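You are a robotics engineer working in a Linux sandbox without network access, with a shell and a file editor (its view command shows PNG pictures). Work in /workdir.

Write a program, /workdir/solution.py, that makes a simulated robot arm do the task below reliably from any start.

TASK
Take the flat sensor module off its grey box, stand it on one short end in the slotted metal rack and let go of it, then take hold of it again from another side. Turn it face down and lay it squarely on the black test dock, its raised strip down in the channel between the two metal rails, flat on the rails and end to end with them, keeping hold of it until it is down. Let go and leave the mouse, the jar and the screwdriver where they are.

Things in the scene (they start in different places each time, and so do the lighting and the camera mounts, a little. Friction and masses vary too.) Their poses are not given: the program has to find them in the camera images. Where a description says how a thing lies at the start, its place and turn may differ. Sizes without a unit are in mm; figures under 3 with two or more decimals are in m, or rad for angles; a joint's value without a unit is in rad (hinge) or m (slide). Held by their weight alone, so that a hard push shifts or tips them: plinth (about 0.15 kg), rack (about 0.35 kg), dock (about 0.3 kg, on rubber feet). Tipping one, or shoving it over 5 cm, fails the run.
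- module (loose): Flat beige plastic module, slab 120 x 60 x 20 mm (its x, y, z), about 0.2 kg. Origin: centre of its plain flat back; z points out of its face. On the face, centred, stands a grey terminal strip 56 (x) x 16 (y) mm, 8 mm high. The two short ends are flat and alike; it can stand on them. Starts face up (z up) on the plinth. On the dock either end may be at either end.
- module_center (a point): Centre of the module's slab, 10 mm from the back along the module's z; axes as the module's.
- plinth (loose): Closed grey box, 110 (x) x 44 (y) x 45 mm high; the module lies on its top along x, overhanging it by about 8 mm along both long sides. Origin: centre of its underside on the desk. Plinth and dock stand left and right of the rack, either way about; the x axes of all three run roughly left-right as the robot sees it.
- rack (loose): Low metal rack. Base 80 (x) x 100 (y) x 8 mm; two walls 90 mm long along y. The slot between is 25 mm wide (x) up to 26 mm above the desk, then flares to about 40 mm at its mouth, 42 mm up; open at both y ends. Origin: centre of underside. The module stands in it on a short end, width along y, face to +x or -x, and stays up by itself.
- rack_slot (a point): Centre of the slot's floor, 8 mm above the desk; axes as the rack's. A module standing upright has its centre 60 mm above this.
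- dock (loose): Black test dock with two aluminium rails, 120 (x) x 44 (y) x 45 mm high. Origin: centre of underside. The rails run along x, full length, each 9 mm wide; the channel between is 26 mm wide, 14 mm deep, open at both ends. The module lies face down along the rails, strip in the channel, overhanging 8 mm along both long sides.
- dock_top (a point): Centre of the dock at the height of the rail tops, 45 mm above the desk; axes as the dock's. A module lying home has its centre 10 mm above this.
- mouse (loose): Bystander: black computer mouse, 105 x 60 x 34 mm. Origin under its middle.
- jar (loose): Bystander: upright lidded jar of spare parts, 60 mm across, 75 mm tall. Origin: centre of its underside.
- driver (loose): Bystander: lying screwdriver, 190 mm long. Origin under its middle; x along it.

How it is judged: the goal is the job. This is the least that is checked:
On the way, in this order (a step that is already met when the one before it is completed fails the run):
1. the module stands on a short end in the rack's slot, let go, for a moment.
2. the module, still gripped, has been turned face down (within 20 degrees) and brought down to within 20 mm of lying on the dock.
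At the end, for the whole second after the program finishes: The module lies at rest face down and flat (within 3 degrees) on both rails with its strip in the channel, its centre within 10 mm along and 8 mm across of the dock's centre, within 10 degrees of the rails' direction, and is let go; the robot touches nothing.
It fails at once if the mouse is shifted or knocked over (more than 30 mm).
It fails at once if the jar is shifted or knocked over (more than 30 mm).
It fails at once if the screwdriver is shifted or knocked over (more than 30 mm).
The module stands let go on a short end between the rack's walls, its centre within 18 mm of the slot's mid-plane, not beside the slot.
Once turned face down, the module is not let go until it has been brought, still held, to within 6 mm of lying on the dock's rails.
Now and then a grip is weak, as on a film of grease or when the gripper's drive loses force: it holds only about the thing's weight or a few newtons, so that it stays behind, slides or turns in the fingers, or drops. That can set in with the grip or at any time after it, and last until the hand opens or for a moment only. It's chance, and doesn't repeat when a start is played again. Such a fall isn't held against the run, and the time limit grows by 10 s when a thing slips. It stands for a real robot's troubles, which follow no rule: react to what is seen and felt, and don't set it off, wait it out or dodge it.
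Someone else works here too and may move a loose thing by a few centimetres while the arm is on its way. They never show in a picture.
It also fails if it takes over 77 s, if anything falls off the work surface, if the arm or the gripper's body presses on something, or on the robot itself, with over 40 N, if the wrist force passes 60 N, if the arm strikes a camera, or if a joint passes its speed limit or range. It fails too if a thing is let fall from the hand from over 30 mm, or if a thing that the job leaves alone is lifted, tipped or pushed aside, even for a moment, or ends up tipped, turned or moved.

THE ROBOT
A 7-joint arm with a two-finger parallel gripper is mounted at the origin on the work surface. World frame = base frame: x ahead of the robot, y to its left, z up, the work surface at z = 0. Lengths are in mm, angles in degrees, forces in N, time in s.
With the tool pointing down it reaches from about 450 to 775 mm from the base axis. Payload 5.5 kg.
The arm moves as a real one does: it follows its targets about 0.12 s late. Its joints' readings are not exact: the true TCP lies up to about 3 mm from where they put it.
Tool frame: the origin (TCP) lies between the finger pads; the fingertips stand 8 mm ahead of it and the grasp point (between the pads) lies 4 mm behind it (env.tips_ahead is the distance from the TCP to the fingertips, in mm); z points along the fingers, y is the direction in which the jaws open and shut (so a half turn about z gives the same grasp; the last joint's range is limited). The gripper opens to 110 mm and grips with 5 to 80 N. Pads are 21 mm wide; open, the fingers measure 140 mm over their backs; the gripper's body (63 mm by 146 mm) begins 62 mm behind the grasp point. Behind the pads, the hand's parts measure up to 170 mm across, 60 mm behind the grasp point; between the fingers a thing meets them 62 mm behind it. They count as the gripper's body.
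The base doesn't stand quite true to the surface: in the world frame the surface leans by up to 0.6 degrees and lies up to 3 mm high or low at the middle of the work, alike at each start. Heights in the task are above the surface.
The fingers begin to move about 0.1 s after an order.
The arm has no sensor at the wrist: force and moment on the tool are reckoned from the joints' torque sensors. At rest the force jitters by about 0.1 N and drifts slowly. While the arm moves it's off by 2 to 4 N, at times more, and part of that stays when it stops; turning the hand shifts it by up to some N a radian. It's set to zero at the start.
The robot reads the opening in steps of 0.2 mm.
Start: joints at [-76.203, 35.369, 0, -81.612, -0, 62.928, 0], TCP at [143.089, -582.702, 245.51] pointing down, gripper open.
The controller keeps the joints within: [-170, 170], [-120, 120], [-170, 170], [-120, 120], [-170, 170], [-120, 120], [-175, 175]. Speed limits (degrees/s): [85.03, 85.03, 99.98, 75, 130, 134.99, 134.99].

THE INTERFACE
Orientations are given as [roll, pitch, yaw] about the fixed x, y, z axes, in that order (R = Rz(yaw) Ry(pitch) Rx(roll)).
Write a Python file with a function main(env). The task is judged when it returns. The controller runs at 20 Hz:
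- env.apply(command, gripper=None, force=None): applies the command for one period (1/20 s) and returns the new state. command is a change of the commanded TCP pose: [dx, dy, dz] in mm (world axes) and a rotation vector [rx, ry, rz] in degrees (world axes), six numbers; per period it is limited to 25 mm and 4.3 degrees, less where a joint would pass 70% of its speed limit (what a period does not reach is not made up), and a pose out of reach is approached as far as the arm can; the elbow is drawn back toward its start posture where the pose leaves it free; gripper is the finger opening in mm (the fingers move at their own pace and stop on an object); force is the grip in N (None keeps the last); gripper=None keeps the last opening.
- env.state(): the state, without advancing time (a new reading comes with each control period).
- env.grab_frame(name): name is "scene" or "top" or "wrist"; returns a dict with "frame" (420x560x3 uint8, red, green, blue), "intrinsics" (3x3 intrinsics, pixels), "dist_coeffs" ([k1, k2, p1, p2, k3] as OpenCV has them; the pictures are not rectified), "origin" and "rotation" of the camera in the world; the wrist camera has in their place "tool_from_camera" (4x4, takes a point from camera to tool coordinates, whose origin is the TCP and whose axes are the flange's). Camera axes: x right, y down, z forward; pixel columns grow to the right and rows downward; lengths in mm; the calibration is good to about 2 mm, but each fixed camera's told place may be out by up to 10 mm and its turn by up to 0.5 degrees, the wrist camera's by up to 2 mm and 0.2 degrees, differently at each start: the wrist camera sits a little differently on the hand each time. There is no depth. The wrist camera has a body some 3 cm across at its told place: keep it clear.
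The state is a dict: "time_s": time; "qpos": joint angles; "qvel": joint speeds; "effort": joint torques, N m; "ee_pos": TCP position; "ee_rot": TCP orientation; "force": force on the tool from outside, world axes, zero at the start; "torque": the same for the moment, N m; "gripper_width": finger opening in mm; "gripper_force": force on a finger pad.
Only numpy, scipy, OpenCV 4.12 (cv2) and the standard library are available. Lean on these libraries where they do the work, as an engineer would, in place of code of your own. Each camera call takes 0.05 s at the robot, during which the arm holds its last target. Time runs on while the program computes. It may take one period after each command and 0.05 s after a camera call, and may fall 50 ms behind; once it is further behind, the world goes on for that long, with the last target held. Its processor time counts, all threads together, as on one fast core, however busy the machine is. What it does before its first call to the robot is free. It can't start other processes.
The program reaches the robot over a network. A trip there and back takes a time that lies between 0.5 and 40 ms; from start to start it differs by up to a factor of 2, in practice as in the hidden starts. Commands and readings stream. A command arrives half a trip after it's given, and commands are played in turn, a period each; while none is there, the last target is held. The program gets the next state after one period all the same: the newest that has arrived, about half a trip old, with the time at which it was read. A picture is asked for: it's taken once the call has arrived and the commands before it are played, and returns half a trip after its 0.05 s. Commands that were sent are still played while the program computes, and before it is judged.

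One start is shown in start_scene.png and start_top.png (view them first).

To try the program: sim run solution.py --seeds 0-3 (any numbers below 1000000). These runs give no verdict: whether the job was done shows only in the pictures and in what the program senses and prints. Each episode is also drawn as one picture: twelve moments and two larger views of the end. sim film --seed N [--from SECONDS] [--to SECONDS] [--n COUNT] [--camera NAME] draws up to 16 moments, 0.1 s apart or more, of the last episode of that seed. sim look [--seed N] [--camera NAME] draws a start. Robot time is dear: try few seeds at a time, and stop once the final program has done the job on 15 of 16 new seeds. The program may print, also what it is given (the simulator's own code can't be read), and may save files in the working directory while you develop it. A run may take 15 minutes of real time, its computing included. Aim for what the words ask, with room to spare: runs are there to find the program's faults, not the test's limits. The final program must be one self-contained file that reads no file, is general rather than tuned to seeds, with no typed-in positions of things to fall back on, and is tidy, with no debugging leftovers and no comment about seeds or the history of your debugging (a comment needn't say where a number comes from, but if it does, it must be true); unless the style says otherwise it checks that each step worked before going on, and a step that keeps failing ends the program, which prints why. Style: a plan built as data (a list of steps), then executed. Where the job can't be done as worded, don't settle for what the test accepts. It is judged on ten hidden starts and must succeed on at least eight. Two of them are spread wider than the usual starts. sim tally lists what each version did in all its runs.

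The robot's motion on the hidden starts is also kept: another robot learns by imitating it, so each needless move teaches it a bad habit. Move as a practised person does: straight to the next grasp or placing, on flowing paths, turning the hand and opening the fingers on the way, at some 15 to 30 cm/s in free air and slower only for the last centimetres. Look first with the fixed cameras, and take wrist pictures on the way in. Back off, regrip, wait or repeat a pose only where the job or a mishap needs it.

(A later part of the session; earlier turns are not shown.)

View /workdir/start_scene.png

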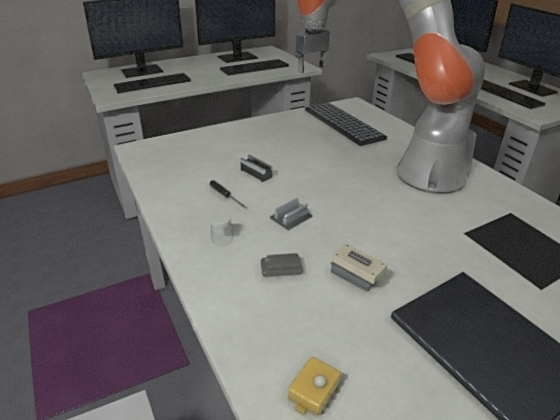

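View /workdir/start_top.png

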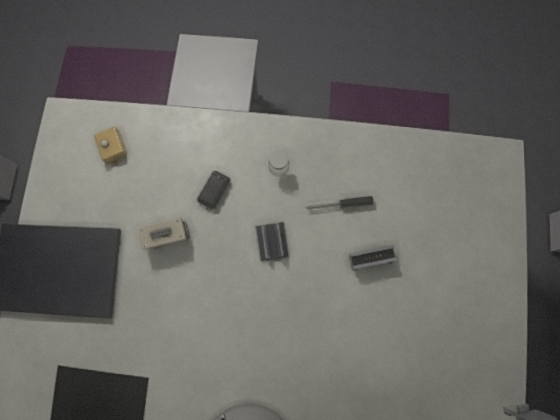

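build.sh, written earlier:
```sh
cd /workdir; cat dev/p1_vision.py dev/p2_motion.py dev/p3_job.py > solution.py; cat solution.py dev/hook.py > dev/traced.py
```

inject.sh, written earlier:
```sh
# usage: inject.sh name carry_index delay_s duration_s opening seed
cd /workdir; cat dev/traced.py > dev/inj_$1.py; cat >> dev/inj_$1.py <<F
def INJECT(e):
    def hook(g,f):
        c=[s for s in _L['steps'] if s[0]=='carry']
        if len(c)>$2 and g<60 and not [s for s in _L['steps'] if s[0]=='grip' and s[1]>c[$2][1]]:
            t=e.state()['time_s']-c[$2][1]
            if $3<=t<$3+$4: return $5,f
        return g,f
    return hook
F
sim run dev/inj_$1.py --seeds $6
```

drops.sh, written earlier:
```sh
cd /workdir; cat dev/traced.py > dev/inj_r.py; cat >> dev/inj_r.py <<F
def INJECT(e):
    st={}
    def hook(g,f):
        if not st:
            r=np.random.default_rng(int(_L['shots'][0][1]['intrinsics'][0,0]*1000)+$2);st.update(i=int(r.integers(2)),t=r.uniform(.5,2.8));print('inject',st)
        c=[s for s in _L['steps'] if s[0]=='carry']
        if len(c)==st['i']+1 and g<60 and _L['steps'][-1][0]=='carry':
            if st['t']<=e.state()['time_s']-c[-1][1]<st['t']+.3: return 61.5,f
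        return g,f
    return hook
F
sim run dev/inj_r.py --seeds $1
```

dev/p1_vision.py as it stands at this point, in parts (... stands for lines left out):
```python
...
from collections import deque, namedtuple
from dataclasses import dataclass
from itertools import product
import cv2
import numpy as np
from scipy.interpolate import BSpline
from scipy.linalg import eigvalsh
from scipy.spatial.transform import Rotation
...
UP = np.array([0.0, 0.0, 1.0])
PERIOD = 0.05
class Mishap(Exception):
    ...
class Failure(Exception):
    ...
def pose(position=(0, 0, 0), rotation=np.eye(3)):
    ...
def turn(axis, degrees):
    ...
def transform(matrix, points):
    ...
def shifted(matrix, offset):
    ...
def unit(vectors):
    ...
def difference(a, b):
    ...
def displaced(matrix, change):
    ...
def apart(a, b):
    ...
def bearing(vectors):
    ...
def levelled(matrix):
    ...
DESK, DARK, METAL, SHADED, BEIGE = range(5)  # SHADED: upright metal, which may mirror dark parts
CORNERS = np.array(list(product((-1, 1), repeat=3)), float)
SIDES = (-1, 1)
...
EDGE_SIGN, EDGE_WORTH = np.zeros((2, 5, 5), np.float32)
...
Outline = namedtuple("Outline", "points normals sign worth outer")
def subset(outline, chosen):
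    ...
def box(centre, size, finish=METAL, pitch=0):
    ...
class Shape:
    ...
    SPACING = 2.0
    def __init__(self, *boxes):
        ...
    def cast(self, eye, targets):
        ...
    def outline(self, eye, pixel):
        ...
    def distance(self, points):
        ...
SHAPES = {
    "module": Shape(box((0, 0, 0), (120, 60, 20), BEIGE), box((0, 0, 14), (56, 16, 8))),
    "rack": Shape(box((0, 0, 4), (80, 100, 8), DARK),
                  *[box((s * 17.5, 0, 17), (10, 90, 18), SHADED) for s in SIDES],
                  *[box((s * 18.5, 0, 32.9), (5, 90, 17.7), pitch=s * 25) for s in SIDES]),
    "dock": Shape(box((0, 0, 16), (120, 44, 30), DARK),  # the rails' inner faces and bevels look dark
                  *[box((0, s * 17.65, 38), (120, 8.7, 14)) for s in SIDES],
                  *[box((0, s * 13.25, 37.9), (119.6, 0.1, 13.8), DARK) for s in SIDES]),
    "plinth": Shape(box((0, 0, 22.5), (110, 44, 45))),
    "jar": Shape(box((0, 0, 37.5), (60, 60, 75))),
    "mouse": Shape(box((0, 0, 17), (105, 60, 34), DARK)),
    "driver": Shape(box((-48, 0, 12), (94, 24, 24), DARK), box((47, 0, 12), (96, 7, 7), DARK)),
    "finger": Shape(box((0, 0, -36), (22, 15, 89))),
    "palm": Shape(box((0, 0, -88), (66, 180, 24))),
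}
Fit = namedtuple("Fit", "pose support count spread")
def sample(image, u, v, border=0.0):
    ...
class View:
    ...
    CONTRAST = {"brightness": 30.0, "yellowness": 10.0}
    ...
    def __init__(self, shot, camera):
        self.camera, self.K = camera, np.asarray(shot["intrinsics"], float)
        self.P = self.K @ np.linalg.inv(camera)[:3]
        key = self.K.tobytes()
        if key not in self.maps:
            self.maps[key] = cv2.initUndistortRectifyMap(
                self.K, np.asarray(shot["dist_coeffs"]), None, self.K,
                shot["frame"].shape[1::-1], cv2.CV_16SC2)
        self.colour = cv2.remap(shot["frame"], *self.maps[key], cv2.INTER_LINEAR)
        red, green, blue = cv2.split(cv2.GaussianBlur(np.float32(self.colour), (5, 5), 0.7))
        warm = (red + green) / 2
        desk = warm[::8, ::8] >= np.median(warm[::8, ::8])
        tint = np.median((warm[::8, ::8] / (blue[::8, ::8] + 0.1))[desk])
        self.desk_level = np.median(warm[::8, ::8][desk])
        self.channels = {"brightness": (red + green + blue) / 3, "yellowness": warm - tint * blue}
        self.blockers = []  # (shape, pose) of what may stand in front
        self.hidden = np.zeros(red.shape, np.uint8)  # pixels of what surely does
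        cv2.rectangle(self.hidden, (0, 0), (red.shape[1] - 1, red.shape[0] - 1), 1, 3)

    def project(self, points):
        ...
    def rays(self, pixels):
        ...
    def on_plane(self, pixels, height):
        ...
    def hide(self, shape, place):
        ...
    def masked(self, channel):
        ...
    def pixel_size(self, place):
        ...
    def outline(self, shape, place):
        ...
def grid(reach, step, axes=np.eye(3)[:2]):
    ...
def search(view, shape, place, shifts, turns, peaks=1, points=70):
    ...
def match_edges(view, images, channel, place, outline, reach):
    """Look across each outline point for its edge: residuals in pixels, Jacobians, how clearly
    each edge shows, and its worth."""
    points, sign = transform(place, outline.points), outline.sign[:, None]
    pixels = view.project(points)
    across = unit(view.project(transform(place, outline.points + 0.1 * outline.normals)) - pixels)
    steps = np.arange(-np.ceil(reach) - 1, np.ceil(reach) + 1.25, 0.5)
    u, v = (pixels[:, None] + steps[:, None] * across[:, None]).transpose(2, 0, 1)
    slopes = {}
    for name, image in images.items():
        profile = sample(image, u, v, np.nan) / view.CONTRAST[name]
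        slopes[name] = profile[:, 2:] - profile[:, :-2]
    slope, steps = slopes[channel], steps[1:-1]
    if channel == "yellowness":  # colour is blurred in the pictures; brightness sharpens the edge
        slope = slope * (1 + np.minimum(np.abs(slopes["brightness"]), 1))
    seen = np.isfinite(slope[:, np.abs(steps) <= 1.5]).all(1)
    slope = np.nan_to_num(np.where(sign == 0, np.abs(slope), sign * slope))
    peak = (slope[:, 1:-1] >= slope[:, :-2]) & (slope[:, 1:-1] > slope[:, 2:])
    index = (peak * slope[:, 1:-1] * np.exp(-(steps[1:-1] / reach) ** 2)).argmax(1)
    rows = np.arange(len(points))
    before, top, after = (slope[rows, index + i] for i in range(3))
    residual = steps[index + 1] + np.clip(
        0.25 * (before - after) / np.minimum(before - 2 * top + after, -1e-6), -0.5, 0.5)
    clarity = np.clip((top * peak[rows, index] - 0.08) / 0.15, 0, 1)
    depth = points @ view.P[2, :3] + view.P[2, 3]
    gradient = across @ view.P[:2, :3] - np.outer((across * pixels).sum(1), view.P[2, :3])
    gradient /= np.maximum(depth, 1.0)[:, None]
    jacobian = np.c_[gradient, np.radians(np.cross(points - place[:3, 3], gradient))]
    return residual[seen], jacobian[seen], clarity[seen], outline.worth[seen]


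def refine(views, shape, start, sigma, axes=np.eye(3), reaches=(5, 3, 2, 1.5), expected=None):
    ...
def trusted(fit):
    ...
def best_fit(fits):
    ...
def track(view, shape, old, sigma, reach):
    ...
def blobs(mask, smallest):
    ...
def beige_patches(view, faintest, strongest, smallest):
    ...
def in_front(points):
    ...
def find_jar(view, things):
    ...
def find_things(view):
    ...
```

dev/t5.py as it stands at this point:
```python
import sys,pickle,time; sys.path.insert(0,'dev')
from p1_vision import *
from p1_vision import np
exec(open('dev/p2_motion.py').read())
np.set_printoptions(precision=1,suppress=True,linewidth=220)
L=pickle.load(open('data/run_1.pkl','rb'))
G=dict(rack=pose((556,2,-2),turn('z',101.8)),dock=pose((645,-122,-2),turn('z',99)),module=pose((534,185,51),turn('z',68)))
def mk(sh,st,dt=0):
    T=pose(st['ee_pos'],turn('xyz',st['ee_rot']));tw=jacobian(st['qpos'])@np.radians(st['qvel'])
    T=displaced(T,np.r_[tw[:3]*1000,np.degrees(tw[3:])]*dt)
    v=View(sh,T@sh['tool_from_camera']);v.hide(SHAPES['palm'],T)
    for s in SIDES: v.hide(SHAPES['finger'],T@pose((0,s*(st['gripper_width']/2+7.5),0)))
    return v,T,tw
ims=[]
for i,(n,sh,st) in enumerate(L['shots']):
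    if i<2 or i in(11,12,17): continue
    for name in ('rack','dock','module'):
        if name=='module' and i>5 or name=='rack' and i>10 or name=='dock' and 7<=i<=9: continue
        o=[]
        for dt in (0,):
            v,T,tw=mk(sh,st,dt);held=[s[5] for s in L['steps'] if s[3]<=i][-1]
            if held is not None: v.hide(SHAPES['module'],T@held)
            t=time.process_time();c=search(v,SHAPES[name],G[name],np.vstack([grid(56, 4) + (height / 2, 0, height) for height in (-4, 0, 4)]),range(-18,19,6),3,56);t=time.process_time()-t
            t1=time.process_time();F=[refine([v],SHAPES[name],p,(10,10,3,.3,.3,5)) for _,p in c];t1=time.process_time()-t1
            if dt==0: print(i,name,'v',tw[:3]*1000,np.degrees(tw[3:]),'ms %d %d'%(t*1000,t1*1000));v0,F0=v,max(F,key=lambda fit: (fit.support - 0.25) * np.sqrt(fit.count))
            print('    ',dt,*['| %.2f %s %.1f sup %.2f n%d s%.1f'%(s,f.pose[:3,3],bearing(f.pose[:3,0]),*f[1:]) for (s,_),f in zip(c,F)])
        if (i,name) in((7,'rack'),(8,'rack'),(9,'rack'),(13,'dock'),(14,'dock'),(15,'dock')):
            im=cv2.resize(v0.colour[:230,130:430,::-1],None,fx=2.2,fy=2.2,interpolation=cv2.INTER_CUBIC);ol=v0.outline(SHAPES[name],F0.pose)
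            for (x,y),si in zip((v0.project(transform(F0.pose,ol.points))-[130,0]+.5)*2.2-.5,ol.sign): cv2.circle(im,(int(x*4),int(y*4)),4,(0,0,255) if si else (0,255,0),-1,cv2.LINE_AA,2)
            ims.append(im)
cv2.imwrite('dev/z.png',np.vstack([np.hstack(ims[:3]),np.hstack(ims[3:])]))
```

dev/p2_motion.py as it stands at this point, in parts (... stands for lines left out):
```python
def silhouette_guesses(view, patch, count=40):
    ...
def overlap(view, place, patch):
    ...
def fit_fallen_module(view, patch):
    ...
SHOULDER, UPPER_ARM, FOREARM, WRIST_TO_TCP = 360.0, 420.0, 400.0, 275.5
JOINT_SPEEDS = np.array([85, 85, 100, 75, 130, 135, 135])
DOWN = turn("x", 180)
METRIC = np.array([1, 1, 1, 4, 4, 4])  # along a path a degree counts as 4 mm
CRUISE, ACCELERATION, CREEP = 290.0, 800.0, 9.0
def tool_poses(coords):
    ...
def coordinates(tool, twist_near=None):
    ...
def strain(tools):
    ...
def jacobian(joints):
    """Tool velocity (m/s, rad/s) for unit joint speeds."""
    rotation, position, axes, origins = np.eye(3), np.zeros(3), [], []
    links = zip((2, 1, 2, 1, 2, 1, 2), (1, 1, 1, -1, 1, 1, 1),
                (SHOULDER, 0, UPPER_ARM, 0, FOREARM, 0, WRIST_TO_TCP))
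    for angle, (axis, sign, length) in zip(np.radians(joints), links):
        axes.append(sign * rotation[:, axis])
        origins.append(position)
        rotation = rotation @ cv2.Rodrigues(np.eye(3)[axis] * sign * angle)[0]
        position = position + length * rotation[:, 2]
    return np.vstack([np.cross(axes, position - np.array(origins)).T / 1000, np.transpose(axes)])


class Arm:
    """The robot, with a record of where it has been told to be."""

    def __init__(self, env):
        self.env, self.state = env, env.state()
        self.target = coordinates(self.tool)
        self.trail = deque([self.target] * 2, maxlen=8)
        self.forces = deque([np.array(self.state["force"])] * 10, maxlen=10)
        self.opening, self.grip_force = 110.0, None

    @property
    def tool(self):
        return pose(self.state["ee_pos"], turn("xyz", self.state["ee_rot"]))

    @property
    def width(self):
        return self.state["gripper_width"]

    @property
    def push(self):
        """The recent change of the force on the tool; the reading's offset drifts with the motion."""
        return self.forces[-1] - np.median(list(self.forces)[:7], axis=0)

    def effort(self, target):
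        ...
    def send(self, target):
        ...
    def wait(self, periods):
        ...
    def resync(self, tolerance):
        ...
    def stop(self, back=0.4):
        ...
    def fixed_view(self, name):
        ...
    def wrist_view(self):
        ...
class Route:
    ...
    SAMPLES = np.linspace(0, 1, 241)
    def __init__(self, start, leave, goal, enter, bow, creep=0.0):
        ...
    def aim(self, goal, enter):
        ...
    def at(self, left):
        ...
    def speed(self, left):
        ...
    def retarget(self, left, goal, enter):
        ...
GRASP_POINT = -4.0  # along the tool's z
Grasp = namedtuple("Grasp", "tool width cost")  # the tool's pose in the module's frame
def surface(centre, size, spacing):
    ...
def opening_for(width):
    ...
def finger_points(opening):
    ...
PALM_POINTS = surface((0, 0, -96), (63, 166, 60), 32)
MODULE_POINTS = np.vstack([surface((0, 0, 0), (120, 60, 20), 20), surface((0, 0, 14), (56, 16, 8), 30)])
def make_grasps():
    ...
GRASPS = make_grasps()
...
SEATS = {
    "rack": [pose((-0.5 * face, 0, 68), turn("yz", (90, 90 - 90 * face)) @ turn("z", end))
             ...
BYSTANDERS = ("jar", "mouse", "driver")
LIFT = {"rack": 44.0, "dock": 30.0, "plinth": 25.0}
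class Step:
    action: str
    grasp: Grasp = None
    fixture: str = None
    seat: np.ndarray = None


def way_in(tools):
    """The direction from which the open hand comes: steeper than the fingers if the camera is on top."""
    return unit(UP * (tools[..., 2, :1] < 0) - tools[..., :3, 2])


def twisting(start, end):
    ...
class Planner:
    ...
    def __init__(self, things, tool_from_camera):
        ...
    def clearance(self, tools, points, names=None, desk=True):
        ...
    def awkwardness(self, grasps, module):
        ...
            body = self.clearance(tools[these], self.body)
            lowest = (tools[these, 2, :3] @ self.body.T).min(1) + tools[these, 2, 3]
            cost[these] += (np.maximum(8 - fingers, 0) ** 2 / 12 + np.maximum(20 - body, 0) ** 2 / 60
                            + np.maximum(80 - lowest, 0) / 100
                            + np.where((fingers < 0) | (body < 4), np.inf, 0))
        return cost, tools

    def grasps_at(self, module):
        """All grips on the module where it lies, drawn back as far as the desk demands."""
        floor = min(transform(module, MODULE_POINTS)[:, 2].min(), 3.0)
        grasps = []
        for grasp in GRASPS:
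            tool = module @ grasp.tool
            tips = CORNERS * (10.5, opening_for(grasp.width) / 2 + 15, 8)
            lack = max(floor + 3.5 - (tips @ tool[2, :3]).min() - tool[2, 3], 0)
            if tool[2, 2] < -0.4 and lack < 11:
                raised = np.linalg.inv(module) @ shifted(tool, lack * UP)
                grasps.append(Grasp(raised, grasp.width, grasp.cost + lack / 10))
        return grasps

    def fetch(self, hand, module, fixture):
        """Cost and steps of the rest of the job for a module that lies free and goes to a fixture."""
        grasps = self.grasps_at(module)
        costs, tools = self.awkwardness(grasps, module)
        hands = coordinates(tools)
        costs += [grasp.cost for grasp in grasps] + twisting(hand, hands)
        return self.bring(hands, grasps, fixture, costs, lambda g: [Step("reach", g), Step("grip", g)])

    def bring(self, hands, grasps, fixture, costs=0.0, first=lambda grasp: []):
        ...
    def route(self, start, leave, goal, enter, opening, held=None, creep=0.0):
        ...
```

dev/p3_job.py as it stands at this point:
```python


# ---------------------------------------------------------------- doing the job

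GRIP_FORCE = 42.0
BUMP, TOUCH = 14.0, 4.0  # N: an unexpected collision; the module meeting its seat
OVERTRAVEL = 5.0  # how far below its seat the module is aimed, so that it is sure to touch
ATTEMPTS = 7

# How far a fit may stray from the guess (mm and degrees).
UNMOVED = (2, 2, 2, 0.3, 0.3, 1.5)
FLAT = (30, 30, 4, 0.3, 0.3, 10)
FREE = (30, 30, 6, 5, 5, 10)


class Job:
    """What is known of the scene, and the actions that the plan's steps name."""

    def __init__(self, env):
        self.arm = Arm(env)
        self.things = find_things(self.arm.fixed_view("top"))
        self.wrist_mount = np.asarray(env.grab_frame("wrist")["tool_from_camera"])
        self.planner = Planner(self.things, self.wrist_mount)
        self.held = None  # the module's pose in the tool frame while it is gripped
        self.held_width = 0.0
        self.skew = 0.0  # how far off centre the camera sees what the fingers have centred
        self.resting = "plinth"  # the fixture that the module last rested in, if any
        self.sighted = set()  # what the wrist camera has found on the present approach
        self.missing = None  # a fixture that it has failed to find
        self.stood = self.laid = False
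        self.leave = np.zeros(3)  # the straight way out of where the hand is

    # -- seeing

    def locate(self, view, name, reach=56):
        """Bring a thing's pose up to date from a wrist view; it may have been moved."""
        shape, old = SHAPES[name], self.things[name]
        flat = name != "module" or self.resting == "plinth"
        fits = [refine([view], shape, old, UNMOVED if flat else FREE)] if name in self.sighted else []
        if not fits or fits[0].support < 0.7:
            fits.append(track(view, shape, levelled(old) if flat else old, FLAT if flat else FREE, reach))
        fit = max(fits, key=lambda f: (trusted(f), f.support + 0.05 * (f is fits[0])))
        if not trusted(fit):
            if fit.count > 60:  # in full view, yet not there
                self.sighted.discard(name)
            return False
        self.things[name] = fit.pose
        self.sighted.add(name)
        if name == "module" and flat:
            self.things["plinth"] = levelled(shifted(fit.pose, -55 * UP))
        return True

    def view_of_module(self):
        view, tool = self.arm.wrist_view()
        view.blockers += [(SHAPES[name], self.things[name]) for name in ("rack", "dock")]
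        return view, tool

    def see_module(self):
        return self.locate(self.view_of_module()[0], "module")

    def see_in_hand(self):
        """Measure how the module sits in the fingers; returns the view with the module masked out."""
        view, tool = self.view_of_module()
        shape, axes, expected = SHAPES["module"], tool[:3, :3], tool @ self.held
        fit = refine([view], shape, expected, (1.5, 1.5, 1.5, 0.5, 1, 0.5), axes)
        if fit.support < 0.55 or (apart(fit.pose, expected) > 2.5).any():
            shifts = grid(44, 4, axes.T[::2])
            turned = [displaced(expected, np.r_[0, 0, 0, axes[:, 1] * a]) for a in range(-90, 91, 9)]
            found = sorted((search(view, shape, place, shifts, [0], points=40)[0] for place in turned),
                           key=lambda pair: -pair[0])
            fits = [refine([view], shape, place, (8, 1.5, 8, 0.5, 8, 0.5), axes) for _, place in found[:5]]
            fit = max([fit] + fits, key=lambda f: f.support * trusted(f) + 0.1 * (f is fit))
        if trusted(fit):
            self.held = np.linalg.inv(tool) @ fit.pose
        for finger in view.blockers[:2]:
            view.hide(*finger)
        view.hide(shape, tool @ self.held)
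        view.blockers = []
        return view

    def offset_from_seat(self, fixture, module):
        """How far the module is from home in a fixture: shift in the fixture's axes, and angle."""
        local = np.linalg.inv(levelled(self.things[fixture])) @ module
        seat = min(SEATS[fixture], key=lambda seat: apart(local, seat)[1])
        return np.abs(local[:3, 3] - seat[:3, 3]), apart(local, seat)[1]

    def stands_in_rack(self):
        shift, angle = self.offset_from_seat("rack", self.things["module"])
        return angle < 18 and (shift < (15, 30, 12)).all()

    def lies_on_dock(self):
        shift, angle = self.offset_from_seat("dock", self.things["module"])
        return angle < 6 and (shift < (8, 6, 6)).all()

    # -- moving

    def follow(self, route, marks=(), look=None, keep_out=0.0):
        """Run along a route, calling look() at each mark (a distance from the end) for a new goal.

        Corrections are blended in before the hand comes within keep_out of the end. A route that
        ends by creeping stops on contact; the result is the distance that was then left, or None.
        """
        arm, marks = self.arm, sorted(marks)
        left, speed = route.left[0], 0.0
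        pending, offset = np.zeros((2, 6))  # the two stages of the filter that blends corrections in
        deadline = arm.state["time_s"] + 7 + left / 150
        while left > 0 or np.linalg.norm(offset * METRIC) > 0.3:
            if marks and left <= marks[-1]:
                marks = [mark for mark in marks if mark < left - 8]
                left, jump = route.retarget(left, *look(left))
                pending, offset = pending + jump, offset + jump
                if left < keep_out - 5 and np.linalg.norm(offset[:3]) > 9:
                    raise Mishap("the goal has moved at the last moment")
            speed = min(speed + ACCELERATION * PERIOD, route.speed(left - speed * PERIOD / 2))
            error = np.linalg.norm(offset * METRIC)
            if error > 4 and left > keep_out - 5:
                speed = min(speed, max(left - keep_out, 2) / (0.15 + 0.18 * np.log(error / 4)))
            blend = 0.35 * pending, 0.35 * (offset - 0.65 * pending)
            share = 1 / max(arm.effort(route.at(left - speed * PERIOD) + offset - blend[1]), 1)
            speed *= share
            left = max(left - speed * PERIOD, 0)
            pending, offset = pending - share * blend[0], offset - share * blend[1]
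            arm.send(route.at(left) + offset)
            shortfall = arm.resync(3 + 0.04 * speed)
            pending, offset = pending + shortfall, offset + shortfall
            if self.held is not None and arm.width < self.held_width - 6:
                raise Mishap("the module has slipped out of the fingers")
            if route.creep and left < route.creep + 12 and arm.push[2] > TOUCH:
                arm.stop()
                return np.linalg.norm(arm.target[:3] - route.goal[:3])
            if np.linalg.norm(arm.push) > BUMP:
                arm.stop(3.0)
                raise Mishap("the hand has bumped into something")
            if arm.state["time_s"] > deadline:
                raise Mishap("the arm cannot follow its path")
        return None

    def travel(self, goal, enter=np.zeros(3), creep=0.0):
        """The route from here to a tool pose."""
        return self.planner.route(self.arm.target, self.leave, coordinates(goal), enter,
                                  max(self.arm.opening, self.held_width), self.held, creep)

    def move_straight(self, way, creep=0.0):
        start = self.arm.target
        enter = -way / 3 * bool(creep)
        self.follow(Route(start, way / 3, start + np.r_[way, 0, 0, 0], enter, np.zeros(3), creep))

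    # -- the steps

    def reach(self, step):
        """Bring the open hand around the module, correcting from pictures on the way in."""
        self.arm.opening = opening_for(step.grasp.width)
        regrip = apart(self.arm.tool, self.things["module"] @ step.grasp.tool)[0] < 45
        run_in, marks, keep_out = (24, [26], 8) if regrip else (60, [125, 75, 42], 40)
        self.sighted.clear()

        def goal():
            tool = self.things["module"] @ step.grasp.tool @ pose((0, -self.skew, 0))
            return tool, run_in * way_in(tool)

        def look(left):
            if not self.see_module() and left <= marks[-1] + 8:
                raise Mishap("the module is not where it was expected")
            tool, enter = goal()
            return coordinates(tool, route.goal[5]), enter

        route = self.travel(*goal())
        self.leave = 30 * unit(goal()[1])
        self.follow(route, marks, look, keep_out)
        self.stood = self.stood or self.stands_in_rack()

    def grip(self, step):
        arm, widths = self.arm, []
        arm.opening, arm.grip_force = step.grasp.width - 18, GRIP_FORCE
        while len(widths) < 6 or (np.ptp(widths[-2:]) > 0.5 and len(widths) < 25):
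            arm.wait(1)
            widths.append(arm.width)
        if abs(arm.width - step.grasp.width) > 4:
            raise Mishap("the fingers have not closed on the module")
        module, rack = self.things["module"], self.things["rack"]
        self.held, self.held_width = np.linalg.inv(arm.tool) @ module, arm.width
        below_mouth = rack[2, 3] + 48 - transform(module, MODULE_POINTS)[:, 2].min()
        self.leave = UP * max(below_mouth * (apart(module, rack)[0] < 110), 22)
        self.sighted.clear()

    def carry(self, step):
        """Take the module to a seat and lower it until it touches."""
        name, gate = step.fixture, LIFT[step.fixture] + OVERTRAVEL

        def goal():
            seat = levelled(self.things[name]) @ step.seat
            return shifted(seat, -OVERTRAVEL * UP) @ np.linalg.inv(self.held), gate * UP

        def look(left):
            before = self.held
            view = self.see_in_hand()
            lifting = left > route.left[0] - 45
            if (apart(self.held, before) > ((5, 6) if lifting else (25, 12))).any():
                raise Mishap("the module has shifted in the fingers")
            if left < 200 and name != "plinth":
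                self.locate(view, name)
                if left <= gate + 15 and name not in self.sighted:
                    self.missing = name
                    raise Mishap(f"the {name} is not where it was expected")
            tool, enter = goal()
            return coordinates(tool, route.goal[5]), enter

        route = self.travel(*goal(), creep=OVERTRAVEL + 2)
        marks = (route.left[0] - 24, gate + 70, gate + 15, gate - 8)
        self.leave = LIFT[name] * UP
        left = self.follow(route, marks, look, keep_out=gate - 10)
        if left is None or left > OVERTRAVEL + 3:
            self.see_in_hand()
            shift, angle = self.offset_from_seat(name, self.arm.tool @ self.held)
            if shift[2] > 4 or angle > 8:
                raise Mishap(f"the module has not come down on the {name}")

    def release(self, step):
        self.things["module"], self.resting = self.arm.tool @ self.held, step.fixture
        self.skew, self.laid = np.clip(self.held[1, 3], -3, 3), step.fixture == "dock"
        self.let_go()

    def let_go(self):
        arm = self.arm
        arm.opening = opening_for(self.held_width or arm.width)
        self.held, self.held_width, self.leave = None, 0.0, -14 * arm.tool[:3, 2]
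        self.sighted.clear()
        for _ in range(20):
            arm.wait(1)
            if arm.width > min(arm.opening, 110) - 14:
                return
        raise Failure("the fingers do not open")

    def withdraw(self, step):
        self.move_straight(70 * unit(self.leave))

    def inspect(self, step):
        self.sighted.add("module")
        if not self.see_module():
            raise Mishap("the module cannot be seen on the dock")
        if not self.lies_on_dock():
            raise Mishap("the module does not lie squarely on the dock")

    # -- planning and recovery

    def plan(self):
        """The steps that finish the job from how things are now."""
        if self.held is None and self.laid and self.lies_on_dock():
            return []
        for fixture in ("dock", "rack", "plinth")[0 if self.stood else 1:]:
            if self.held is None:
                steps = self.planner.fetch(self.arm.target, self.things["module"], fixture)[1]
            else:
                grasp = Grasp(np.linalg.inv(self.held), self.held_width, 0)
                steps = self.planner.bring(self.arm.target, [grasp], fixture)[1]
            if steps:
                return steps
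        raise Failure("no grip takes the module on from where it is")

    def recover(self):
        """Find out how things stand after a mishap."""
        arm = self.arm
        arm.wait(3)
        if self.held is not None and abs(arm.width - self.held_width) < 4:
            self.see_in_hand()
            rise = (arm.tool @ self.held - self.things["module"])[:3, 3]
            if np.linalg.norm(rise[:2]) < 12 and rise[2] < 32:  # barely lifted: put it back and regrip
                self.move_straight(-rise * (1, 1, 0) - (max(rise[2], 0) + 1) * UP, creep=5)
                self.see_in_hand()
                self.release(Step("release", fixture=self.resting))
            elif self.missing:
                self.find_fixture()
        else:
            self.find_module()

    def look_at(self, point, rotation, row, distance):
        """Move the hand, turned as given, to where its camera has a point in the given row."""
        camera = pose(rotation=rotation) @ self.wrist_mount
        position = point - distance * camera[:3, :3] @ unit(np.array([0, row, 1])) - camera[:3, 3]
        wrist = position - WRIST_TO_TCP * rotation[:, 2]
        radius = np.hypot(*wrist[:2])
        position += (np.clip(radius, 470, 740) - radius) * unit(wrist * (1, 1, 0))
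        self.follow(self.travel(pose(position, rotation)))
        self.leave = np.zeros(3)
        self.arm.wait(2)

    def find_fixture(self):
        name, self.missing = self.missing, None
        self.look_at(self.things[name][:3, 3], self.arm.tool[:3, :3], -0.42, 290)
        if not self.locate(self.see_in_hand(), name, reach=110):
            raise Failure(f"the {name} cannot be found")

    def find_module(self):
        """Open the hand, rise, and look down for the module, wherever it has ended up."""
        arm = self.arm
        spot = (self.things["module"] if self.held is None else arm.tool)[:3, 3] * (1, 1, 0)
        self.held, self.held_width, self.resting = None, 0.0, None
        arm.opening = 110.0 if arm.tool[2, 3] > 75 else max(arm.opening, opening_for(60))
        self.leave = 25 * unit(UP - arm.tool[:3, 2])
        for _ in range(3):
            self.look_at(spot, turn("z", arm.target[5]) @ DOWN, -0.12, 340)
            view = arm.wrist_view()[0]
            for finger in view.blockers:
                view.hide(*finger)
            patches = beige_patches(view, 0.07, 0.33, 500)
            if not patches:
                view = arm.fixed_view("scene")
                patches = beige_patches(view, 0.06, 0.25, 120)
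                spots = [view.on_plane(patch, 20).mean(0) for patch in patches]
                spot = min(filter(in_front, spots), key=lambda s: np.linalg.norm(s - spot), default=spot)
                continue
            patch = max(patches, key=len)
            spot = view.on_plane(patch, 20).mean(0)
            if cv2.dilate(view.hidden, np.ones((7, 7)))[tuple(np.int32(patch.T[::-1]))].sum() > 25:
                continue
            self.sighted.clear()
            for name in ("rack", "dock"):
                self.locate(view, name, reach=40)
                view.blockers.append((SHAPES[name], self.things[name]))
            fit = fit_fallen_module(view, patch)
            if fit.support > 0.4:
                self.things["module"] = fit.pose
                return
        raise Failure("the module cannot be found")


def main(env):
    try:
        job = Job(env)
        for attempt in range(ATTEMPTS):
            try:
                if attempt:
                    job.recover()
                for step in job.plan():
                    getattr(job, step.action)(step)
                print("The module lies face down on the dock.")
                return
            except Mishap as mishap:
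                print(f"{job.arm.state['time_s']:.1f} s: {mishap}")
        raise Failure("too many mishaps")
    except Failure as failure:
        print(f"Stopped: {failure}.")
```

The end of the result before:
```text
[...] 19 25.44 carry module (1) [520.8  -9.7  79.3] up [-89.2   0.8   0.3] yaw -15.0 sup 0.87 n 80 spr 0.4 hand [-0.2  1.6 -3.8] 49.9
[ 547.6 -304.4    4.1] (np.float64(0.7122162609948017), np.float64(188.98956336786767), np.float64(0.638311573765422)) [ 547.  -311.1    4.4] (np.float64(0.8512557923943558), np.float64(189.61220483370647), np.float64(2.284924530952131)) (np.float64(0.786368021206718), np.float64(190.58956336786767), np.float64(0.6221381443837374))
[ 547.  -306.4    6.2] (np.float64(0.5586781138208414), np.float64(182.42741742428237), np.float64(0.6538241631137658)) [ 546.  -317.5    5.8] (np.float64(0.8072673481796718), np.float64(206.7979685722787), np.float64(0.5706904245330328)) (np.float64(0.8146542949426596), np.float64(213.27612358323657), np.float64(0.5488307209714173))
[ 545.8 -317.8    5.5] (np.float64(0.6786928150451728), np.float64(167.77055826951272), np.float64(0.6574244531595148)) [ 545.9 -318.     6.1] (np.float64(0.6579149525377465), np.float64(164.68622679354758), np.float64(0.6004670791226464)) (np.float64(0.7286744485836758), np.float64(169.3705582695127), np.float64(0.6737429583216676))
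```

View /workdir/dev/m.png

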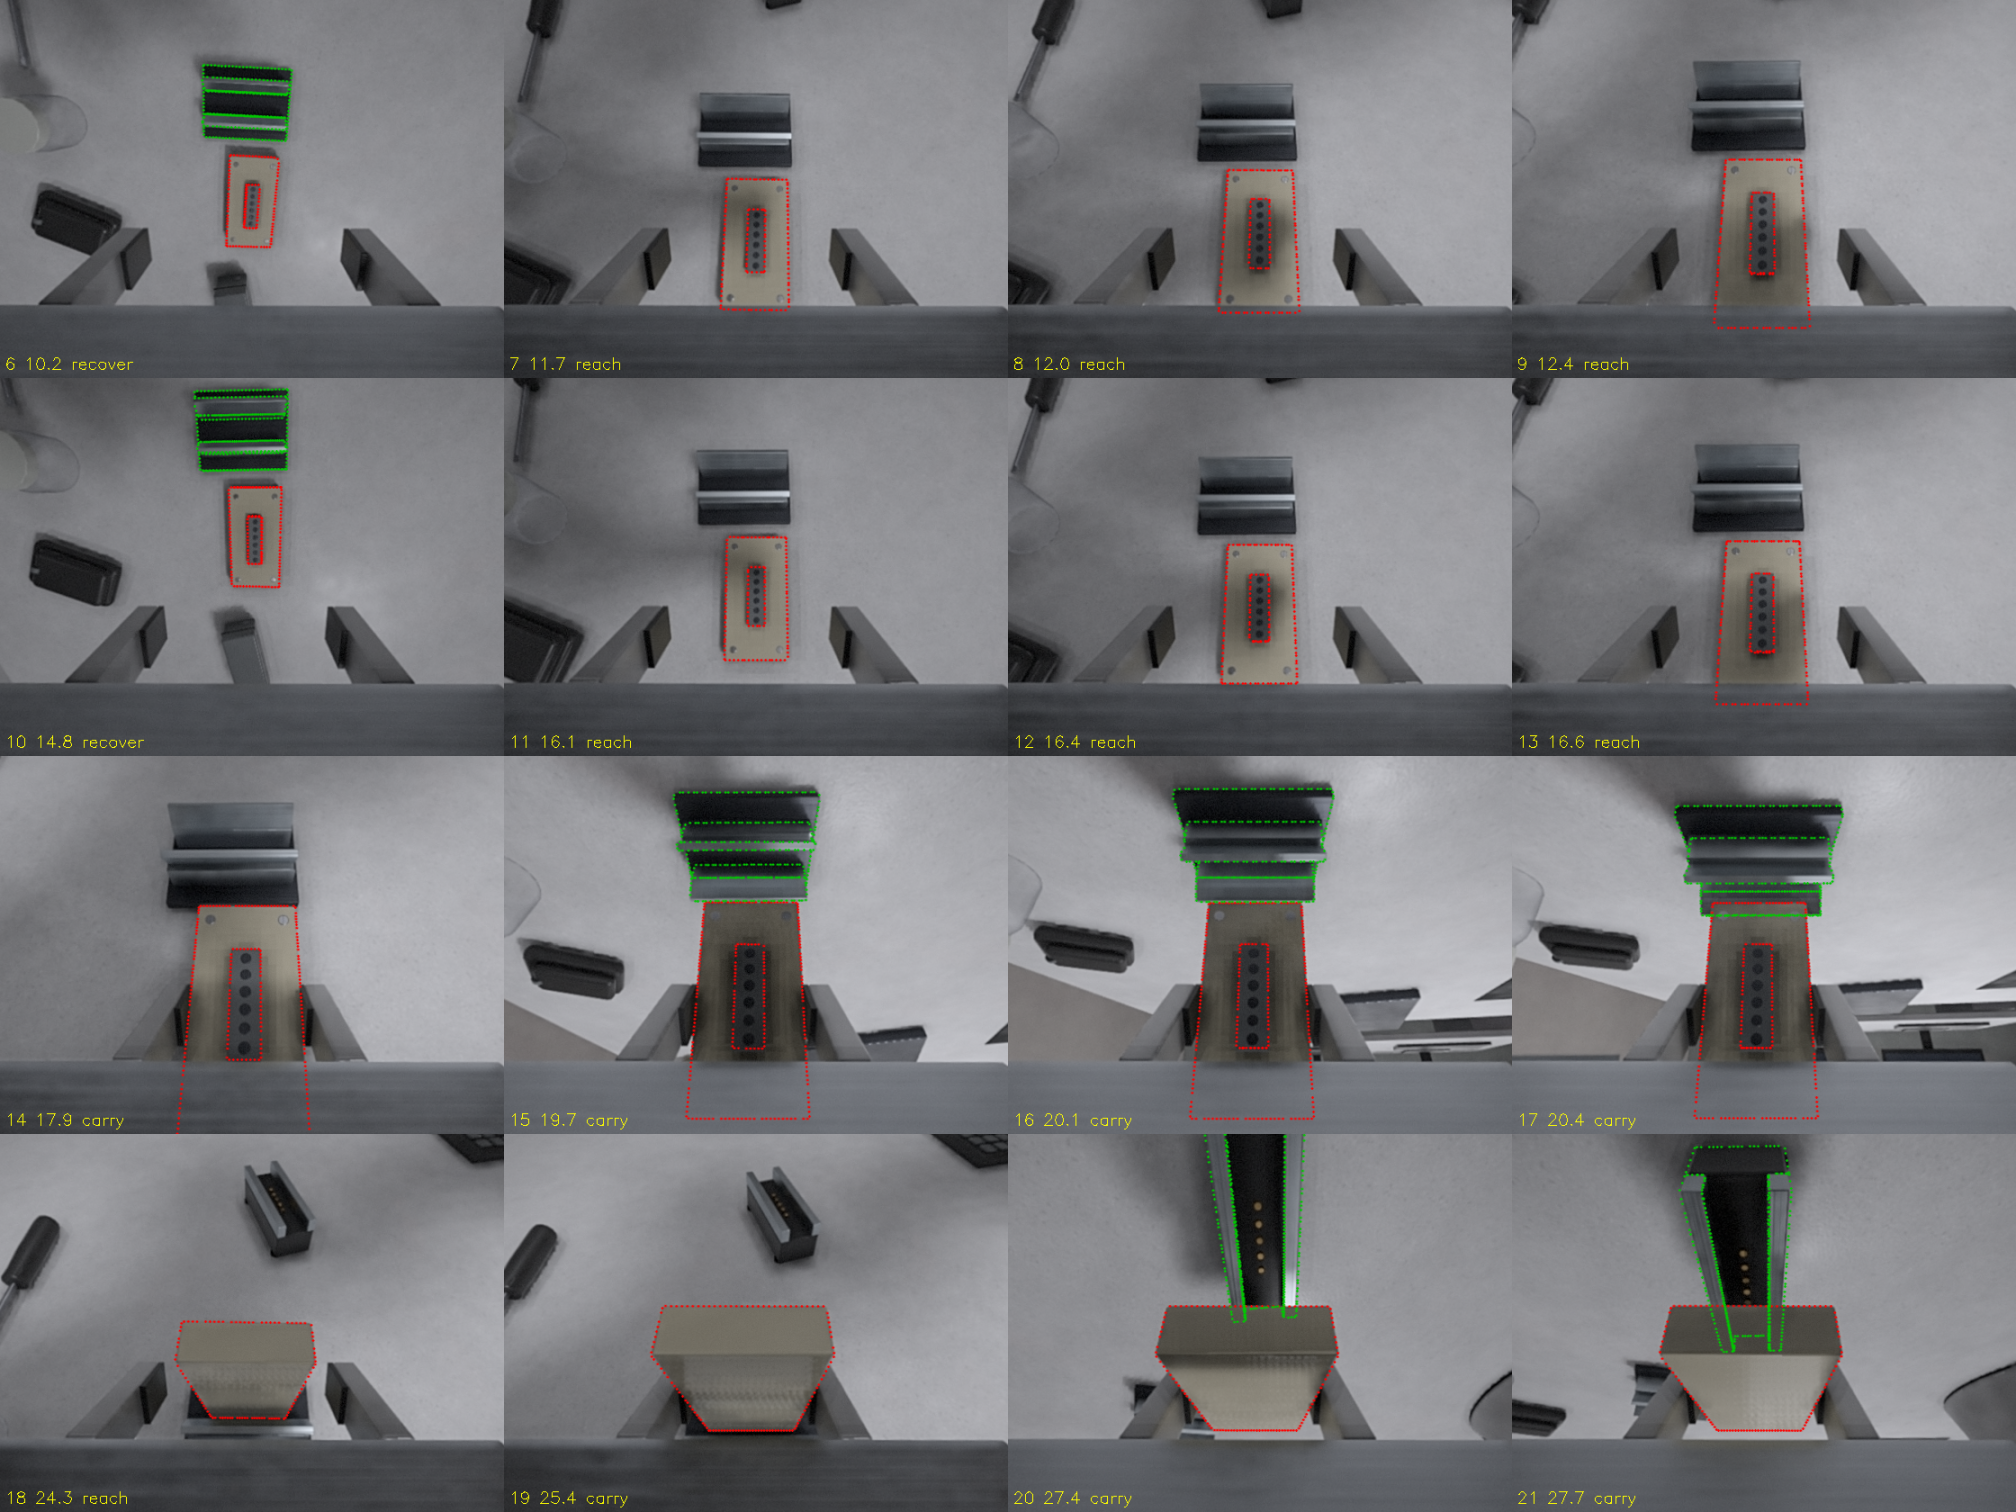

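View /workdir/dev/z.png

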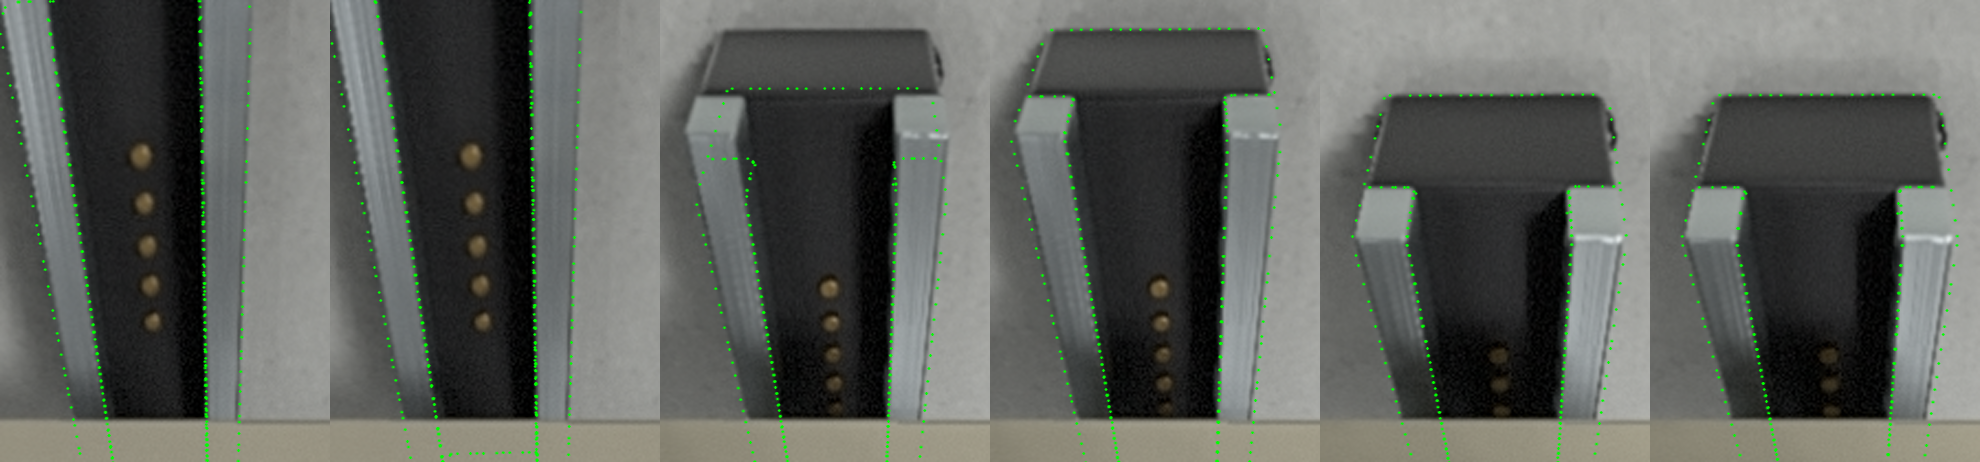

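```bash
cd /workdir; python3 dev/show.py 20 s 17.5 19.7 | awk 'NR%3==0' | cut -c1-150; python3 - <<'E'
s=open('dev/p1_vision.py').read()
s=s.replace("red.shape[0] - 1), 1, 3)","red.shape[0] - 1), 1, 7)")
s=s.replace("seen = np.isfinite(slope[:, np.abs(steps) <= 1.5]).all(1)","seen = np.isfinite(slope[:, np.abs(steps) <= 2]).all(1)")
open('dev/p1_vision.py','w').write(s)
s=open('dev/p2_motion.py').read()
a=s.index('    def grasps_at(');b=s.index('    def fetch(')
s=s[:a]+s[b:]
s=s.replace('''def way_in(''','''def lack_of_room(module, grasp):
    """How far a grip must be raised to keep the fingertips off the desk."""
    tool = module @ grasp.tool
    desk = min(transform(module, SHAPES["module"].corners)[:, 2].min(), 6.0)
    tips = CORNERS * (10.5, opening_for(grasp.width) / 2 + 15, 8)
    return max(desk + 3 - transform(tool, tips)[:, 2].min(), 0)


def way_in(''')
s=s.replace('''        grasps = self.grasps_at(module)
        costs, tools = self.awkwardness(grasps, module)
        hands = coordinates(tools)
        costs += [grasp.cost for grasp in grasps] + twisting(hand, hands)
''','''        grasps = [grasp for grasp in GRASPS if module[2, :3] @ grasp.tool[:3, 2] < -0.4]
        lack = np.array([lack_of_room(module, grasp) for grasp in grasps])
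        costs, tools = self.awkwardness(grasps, module)
        hands = coordinates(tools)
        costs += [grasp.cost for grasp in grasps] + (lack / 12) ** 2 + twisting(hand, hands)
''')
open('dev/p2_motion.py','w').write(s)
s=open('dev/p3_job.py').read()
s=s.replace('''GRIP_FORCE = 42.0
''','''GRIP_FORCE = 42.0
LIGHT_GRIP = 16.0  # for setting down: if the module meets something early it slides in the fingers
''').replace("OVERTRAVEL = 5.0","OVERTRAVEL = 7.0")
s=s.replace('''            tool = self.things["module"] @ step.grasp.tool @ pose((0, -self.skew, 0))
''','''            module = self.things["module"]
            tool = module @ step.grasp.tool @ pose((0, -self.skew, 0))
            tool = shifted(tool, lack_of_room(module, step.grasp) * UP)
''')
s=s.replace('''            tool, enter = goal()
            return coordinates(tool, route.goal[5]), enter

        route = self.travel(*goal(), creep=OVERTRAVEL + 2)
        marks = (route.left[0] - 24, gate + 70, gate + 15, gate - 8)
        self.leave = LIFT[name] * UP
        left = self.follow(route, marks, look, keep_out=gate - 10)
        if left is None or left > OVERTRAVEL + 3:
            self.see_in_hand()
            shift, angle = self.offset_from_seat(name, self.arm.tool @ self.held)
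            if shift[2] > 4 or angle > 8:
                raise Mishap(f"the module has not come down on the {name}")
''','''            tool, enter = goal()
            if left <= gate + 70:
                lever = np.linalg.norm(tool[:2, :3] @ (self.held[:3, 3] - GRASP_POINT * UP))
                self.arm.grip_force = min(LIGHT_GRIP + lever + max(left - gate - 15, 0) / 6, GRIP_FORCE)
            return coordinates(tool, route.goal[5]), enter

        route = self.travel(*goal(), creep=OVERTRAVEL + 2.5)
        marks = (route.left[0] - 24, gate + 70, gate + 15, gate - 8)
        self.leave, self.bound_for, self.arm.grip_force = LIFT[name] * UP, name, GRIP_FORCE
        left = self.follow(route, marks, look, keep_out=gate - 10)
        if left is None or left > OVERTRAVEL + 3.5:
            self.see_in_hand()
            if not self.is_seated(name):
                raise Mishap(f"the module has not come down on the {name}")
''')
s=s.replace('''                    self.missing = name
''','')
s=s.replace('''        self.missing = None  # a fixture that it has failed to find
''','''        self.bound_for = None  # the fixture that it is being carried to
''')
s=s.replace('''        self.resting = "plinth"  # the fixture that the module last rested in, if any
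        self.sighted = set()  # what the wrist camera has found on the present approach
        self.bound_for = None  # the fixture that it is being carried to
''','''        self.resting = "plinth"  # the fixture that the module last rested in, if any
        self.bound_for = None  # the fixture that it is being carried to
        self.sighted = set()  # what the wrist camera has found on the present approach
''')
s=s.replace('''    def stands_in_rack(self):''','''    def is_seated(self, fixture):
        shift, angle = self.offset_from_seat(fixture, self.arm.tool @ self.held)
        return angle < 6 and (shift < (5, 5, 4)).all()

    def stands_in_rack(self):''')
s=s.replace('''        deadline = arm.state["time_s"] + 7 + left / 150
        while left > 0 or np.linalg.norm(offset * METRIC) > 0.3:
''','''        deadline, firm = arm.state["time_s"] + 7 + left / 150, arm.grips_firmly
        while left > 0 or np.linalg.norm(offset * METRIC) > 0.3:
            if look and self.held is not None and firm != arm.grips_firmly:
                marks, firm = marks + [left], arm.grips_firmly
''')
s=s.replace('''            raise Mishap("the fingers have not closed on the module")
        module, rack''','''            raise Mishap("the fingers have not closed on the module")
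        module, rack''')
s=s.replace('''        self.leave = UP * max(below_mouth * (apart(module, rack)[0] < 110), 22)
        self.sighted.clear()
''','''        self.leave = UP * max(below_mouth * (apart(module, rack)[0] < 110), 22)
        self.sighted.clear()
        if not arm.grips_firmly:
            raise Mishap("the grip is weak")
''')
a=s.index('        if self.held is None and self.laid');b=s.index('        for fixture in ("dock"')
s=s[:a]+'''        if self.held is None:
            self.stood = self.stood or self.stands_in_rack()
            if self.laid and self.lies_on_dock():
                return [Step("withdraw"), Step("inspect")] if self.leave.any() else []
'''+s[b:]
a=s.index('        if self.held is not None and abs(arm.width');b=s.index('    def look_at(')
s=s[:a]+'''        if self.held is None or abs(arm.width - self.held_width) > 4:
            self.find_module()
            return
        self.see_in_hand()
        rise = (arm.tool @ self.held - self.things["module"])[:3, 3]
        if np.linalg.norm(rise[:2]) < 12 and rise[2] < 32:  # barely lifted: put it back and regrip
            if rise[2] > 1.5:
                arm.grip_force = LIGHT_GRIP
                self.move_straight(-rise - UP, creep=4)
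                self.see_in_hand()
            self.release(Step("release", fixture=self.resting))
        elif self.bound_for in self.sighted:
            if self.is_seated(self.bound_for):
                self.release(Step("release", fixture=self.bound_for))
        elif self.bound_for != "plinth" and apart(arm.tool, self.things[self.bound_for])[0] < 160:
            self.find_fixture(self.bound_for)

'''+s[b:]
s=s.replace('''    def find_fixture(self):
        name, self.missing = self.missing, None
''','''    def find_fixture(self, name):
''')
open('dev/p3_job.py','w').write(s)
s=open('dev/p2_motion.py').read()
s=s.replace('''    @property
    def push(self):''','''    @property
    def grips_firmly(self):
        return self.state["gripper_force"] > 8

    @property
    def push(self):''')
open('dev/p2_motion.py','w').write(s)
E
sed -i "s/int(_L\['shots'\]\[0\]\[1\]\['intrinsics'\]\[0,0\]\*1000)/int(abs(_L['shots'][0][1]['origin'][0])*1000)/" dev/drops.sh
sh dev/build.sh; sh dev/inject.sh a 0 2.27 0.3 61.5 12;  sh dev/inject.sh a 0 2.27 0.3 61.5 18; sh dev/drops.sh 20-25 0
```

```text
17.61 [540.  110.6  14.8] cmd [ 0.  0. 40.  0.  0.  0.] F [ 0.6 -0.3 -2.8] w 59.8 gf 42.0 42
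17.76 [539.8 110.6  21.3] cmd [  0.    0.  119.6   0.    0.    0. ] F [ 2.1 -0.3 -4.8] w 59.8 gf 42.0 42
17.97 [540.1 110.4  37.7] cmd [ -4.5 -26.3  73.7  18.2  -4.8   0.1] F [ 1.2  0.5 -3.4] w 59.8 gf 42.0 42
18.12 [539.2 106.9  46.8] cmd [-10.6 -61.8 109.   42.8 -11.4   0.2] F [ 1.5  2.3 -4.4] w 59.8 gf 42.0 42
18.27 [537.9  98.3  62.1] cmd [-11.9 -69.4 109.2  48.  -12.9   0.3] F [ 1.5  0.5 -2.3] w 59.8 gf 42.0 42
18.42 [536.1  88.   78.5] cmd [-13.7 -80.3 119.9  55.6 -15.    0.4] F [ 0.2  0.4 -2.8] w 59.8 gf 42.0 42
18.57 [533.9  76.1  95.9] cmd [-14.7 -85.7 104.3  59.3 -16.    0.4] F [ 0.9  0.8 -1.6] w 59.8 gf 42.0 42
18.72 [531.7  63.6 111.1] cmd [-11.7 -68.5  63.3  47.4 -12.9   0.3] F [ 0.5  0.5 -0.8] w 59.8 gf 42.0 42
18.87 [529.9  53.1 121.2] cmd [-10.  -58.3  39.8  40.3 -11.    0.3] F [ 1.3  0.3 -1.3] w 59.8 gf 42.0 42
19.02 [528.4  44.2 127.5] cmd [ -9.  -52.9  24.9  36.5 -10.    0.3] F [ 1.9  0.3 -1.8] w 59.8 gf 42.0 42
19.17 [527.   36.2 131.4] cmd [ -8.6 -50.4  13.8  34.8  -9.6   0.2] F [ 2.1  0.6 -1.6] w 59.5 gf 42.0 42
19.32 [525.7  28.6 133.6] cmd [ -8.6 -50.    4.1  34.6  -9.5   0.2] F [ 1.6  1.8 -1.3] w 59.5 gf 42.0 42
19.47 [524.4  21.1 134.2] cmd [ -8.8 -51.6  -5.5  35.7  -9.9   0.2] F [ 1.1  0.6 -1.9] w 59.5 gf 42.0 42
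19.62 [523.1  13.3 133.5] cmd [ -9.5 -55.4 -11.8  38.2 -10.6   0.2] F [1.4 1.3 0.3] w 59.5 gf 42.0 42
seed 12: ran (17.28 s, 0.34 s of it while the program computed)
  peaks (forces smoothed over 0.04 s; joint_speed as a share of its limit): {'wrist_N': 10.38, 'joint_speed': 0.63}
  printed:
    6.7 s: the hand has bumped into something
    The module lies face down on the dock.
    log 22 plan@0.0 reach@0.0 grip@3.8 carry@4.1 recover@6.7 release@6.8 plan@7.1 reach@7.1 grip@9.9 carry@10.2 release@15.1 withdraw@15.3 inspect@15.9
seed 12 drawn, picture: /workdir/pics/film_24_12.png
1 run
seed 18: ran (19.2 s, 0.42 s of it while the program computed)
  peaks (forces smoothed over 0.04 s; joint_speed as a share of its limit): {'wrist_N': 32.41, 'joint_speed': 0.66}; upsets: ['rack was moved 35 mm at 3.0 s']
  printed:
    7.4 s: the hand has bumped into something
    7.9 s: the module has shifted in the fingers
    The module lies face down on the dock.
    log 23 plan@0.0 reach@0.0 grip@4.3 carry@4.6 recover@7.4 plan@7.6 carry@7.6 recover@7.9 plan@8.1 carry@8.1 release@10.3 reach@10.5 grip@13.1 carry@13.4 release@17.0 withdraw@17.2 inspect@17.9
seed 18 drawn, picture: /workdir/pics/film_25_18.png
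1 run
seed 20: ran (17.01 s, 0.22 s of it while the program computed)
  peaks (forces smoothed over 0.04 s; joint_speed as a share of its limit): {'wrist_N': 11.81, 'joint_speed': 0.66}; upsets: ['rack was moved 26 mm at 2.6 s']
  printed:
    inject {'i': 0, 't': 2.655340186261537}
    7.1 s: the goal has moved at the last moment
    The module lies face down on the dock.
    log 24 plan@0.0 reach@0.0 grip@4.0 carry@4.3 recover@7.1 release@7.3 plan@7.6 reach@7.6 grip@10.6 carry@10.9 release@14.8 withdraw@15.0 inspect@15.7
seed 21: ran (24.4 s, 0.75 s of it while the program computed)
  peaks (forces smoothed over 0.04 s; joint_speed as a share of its limit): {'wrist_N': 17.97, 'joint_speed': 0.66}
  printed:
    inject {'i': 1, 't': 1.9803555697688644}
    15.6 s: the module has slipped out of the fingers
    The module lies face down on the dock.
    log 25 plan@0.0 reach@0.0 grip@5.3 carry@5.6 release@9.5 reach@9.7 grip@12.8 carry@13.1 recover@15.6 plan@17.2 reach@17.2 grip@19.8 carry@20.1 release@22.2 withdraw@22.4 inspect@23.0
seed 22: ran (22.57 s, 0.87 s of it while the program computed)
  peaks (forces smoothed over 0.04 s; joint_speed as a share of its limit): {'wrist_N': 16.38, 'joint_speed': 0.67}
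  printed:
    inject {'i': 1, 't': 0.796034637311003}
    13.2 s: the module has slipped out of the fingers
    The module lies face down on the dock.
    log 26 plan@0.0 reach@0.0 grip@4.3 carry@4.6 release@8.5 reach@8.7 grip@11.6 carry@11.9 recover@13.2 plan@14.2 reach@14.2 grip@17.2 carry@17.5 release@20.4 withdraw@20.6 inspect@21.2
seed 23: ran (24.13 s, 0.78 s of it while the program computed)
  peaks (forces smoothed over 0.04 s; joint_speed as a share of its limit): {'wrist_N': 21.11, 'joint_speed': 0.65}; upsets: ['rack was moved 27 mm at 2.7 s']
  printed:
    inject {'i': 1, 't': 2.7753330749413023}
    15.6 s: the module has slipped out of the fingers
    The module lies face down on the dock.
    log 27 plan@0.0 reach@0.0 grip@4.8 carry@5.1 release@9.1 reach@9.3 grip@12.1 carry@12.4 recover@15.6 plan@17.2 reach@17.2 grip@19.6 carry@19.9 release@21.9 withdraw@22.1 inspect@22.8
seed 24: ran (24.27 s, 0.43 s of it while the program computed)
  peaks (forces smoothed over 0.04 s; joint_speed as a share of its limit): {'wrist_N': 26.93, 'joint_speed': 0.69}; upsets: ['rack was moved 35 mm at 2.6 s']
  printed:
    inject {'i': 1, 't': 0.6598663393843412}
    12.8 s: the hand has bumped into something
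    13.2 s: the module has shifted in the fingers
    The module lies face down on the dock.
    log 28 plan@0.0 reach@0.0 grip@4.1 carry@4.4 release@8.1 reach@8.2 grip@11.2 carry@11.4 recover@12.8 plan@12.9 carry@12.9 recover@13.2 plan@13.4 carry@13.4 release@15.6 reach@15.8 grip@17.9 carry@18.2 release@22.1 withdraw@22.3 inspect@22.9
seed 25: ran (30.74 s, 0.88 s of it while the program computed)
  peaks (forces smoothed over 0.04 s; joint_speed as a share of its limit): {'wrist_N': 14.25, 'joint_speed': 0.63}
  printed:
    inject {'i': 1, 't': 1.4765103087851763}
    13.9 s: the module has slipped out of the fingers
    The module lies face down on the dock.
    log 29 plan@0.0 reach@0.0 grip@5.0 carry@5.3 release@9.0 reach@9.2 grip@11.6 carry@11.9 recover@13.9 plan@15.3 reach@15.3 grip@17.9 carry@18.2 release@21.7 reach@21.9 grip@24.6 carry@24.9 release@28.5 withdraw@28.7 inspect@29.4
seed 20 drawn, picture: /workdir/pics/film_31_20.png
seed 21 drawn, picture: /workdir/pics/film_31_21.png
seed 22 drawn, picture: /workdir/pics/film_31_22.png
seed 23 drawn, picture: /workdir/pics/film_31_23.png
seed 24 drawn, picture: /workdir/pics/film_31_24.png
seed 25 drawn, picture: /workdir/pics/film_31_25.png
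6 run
```

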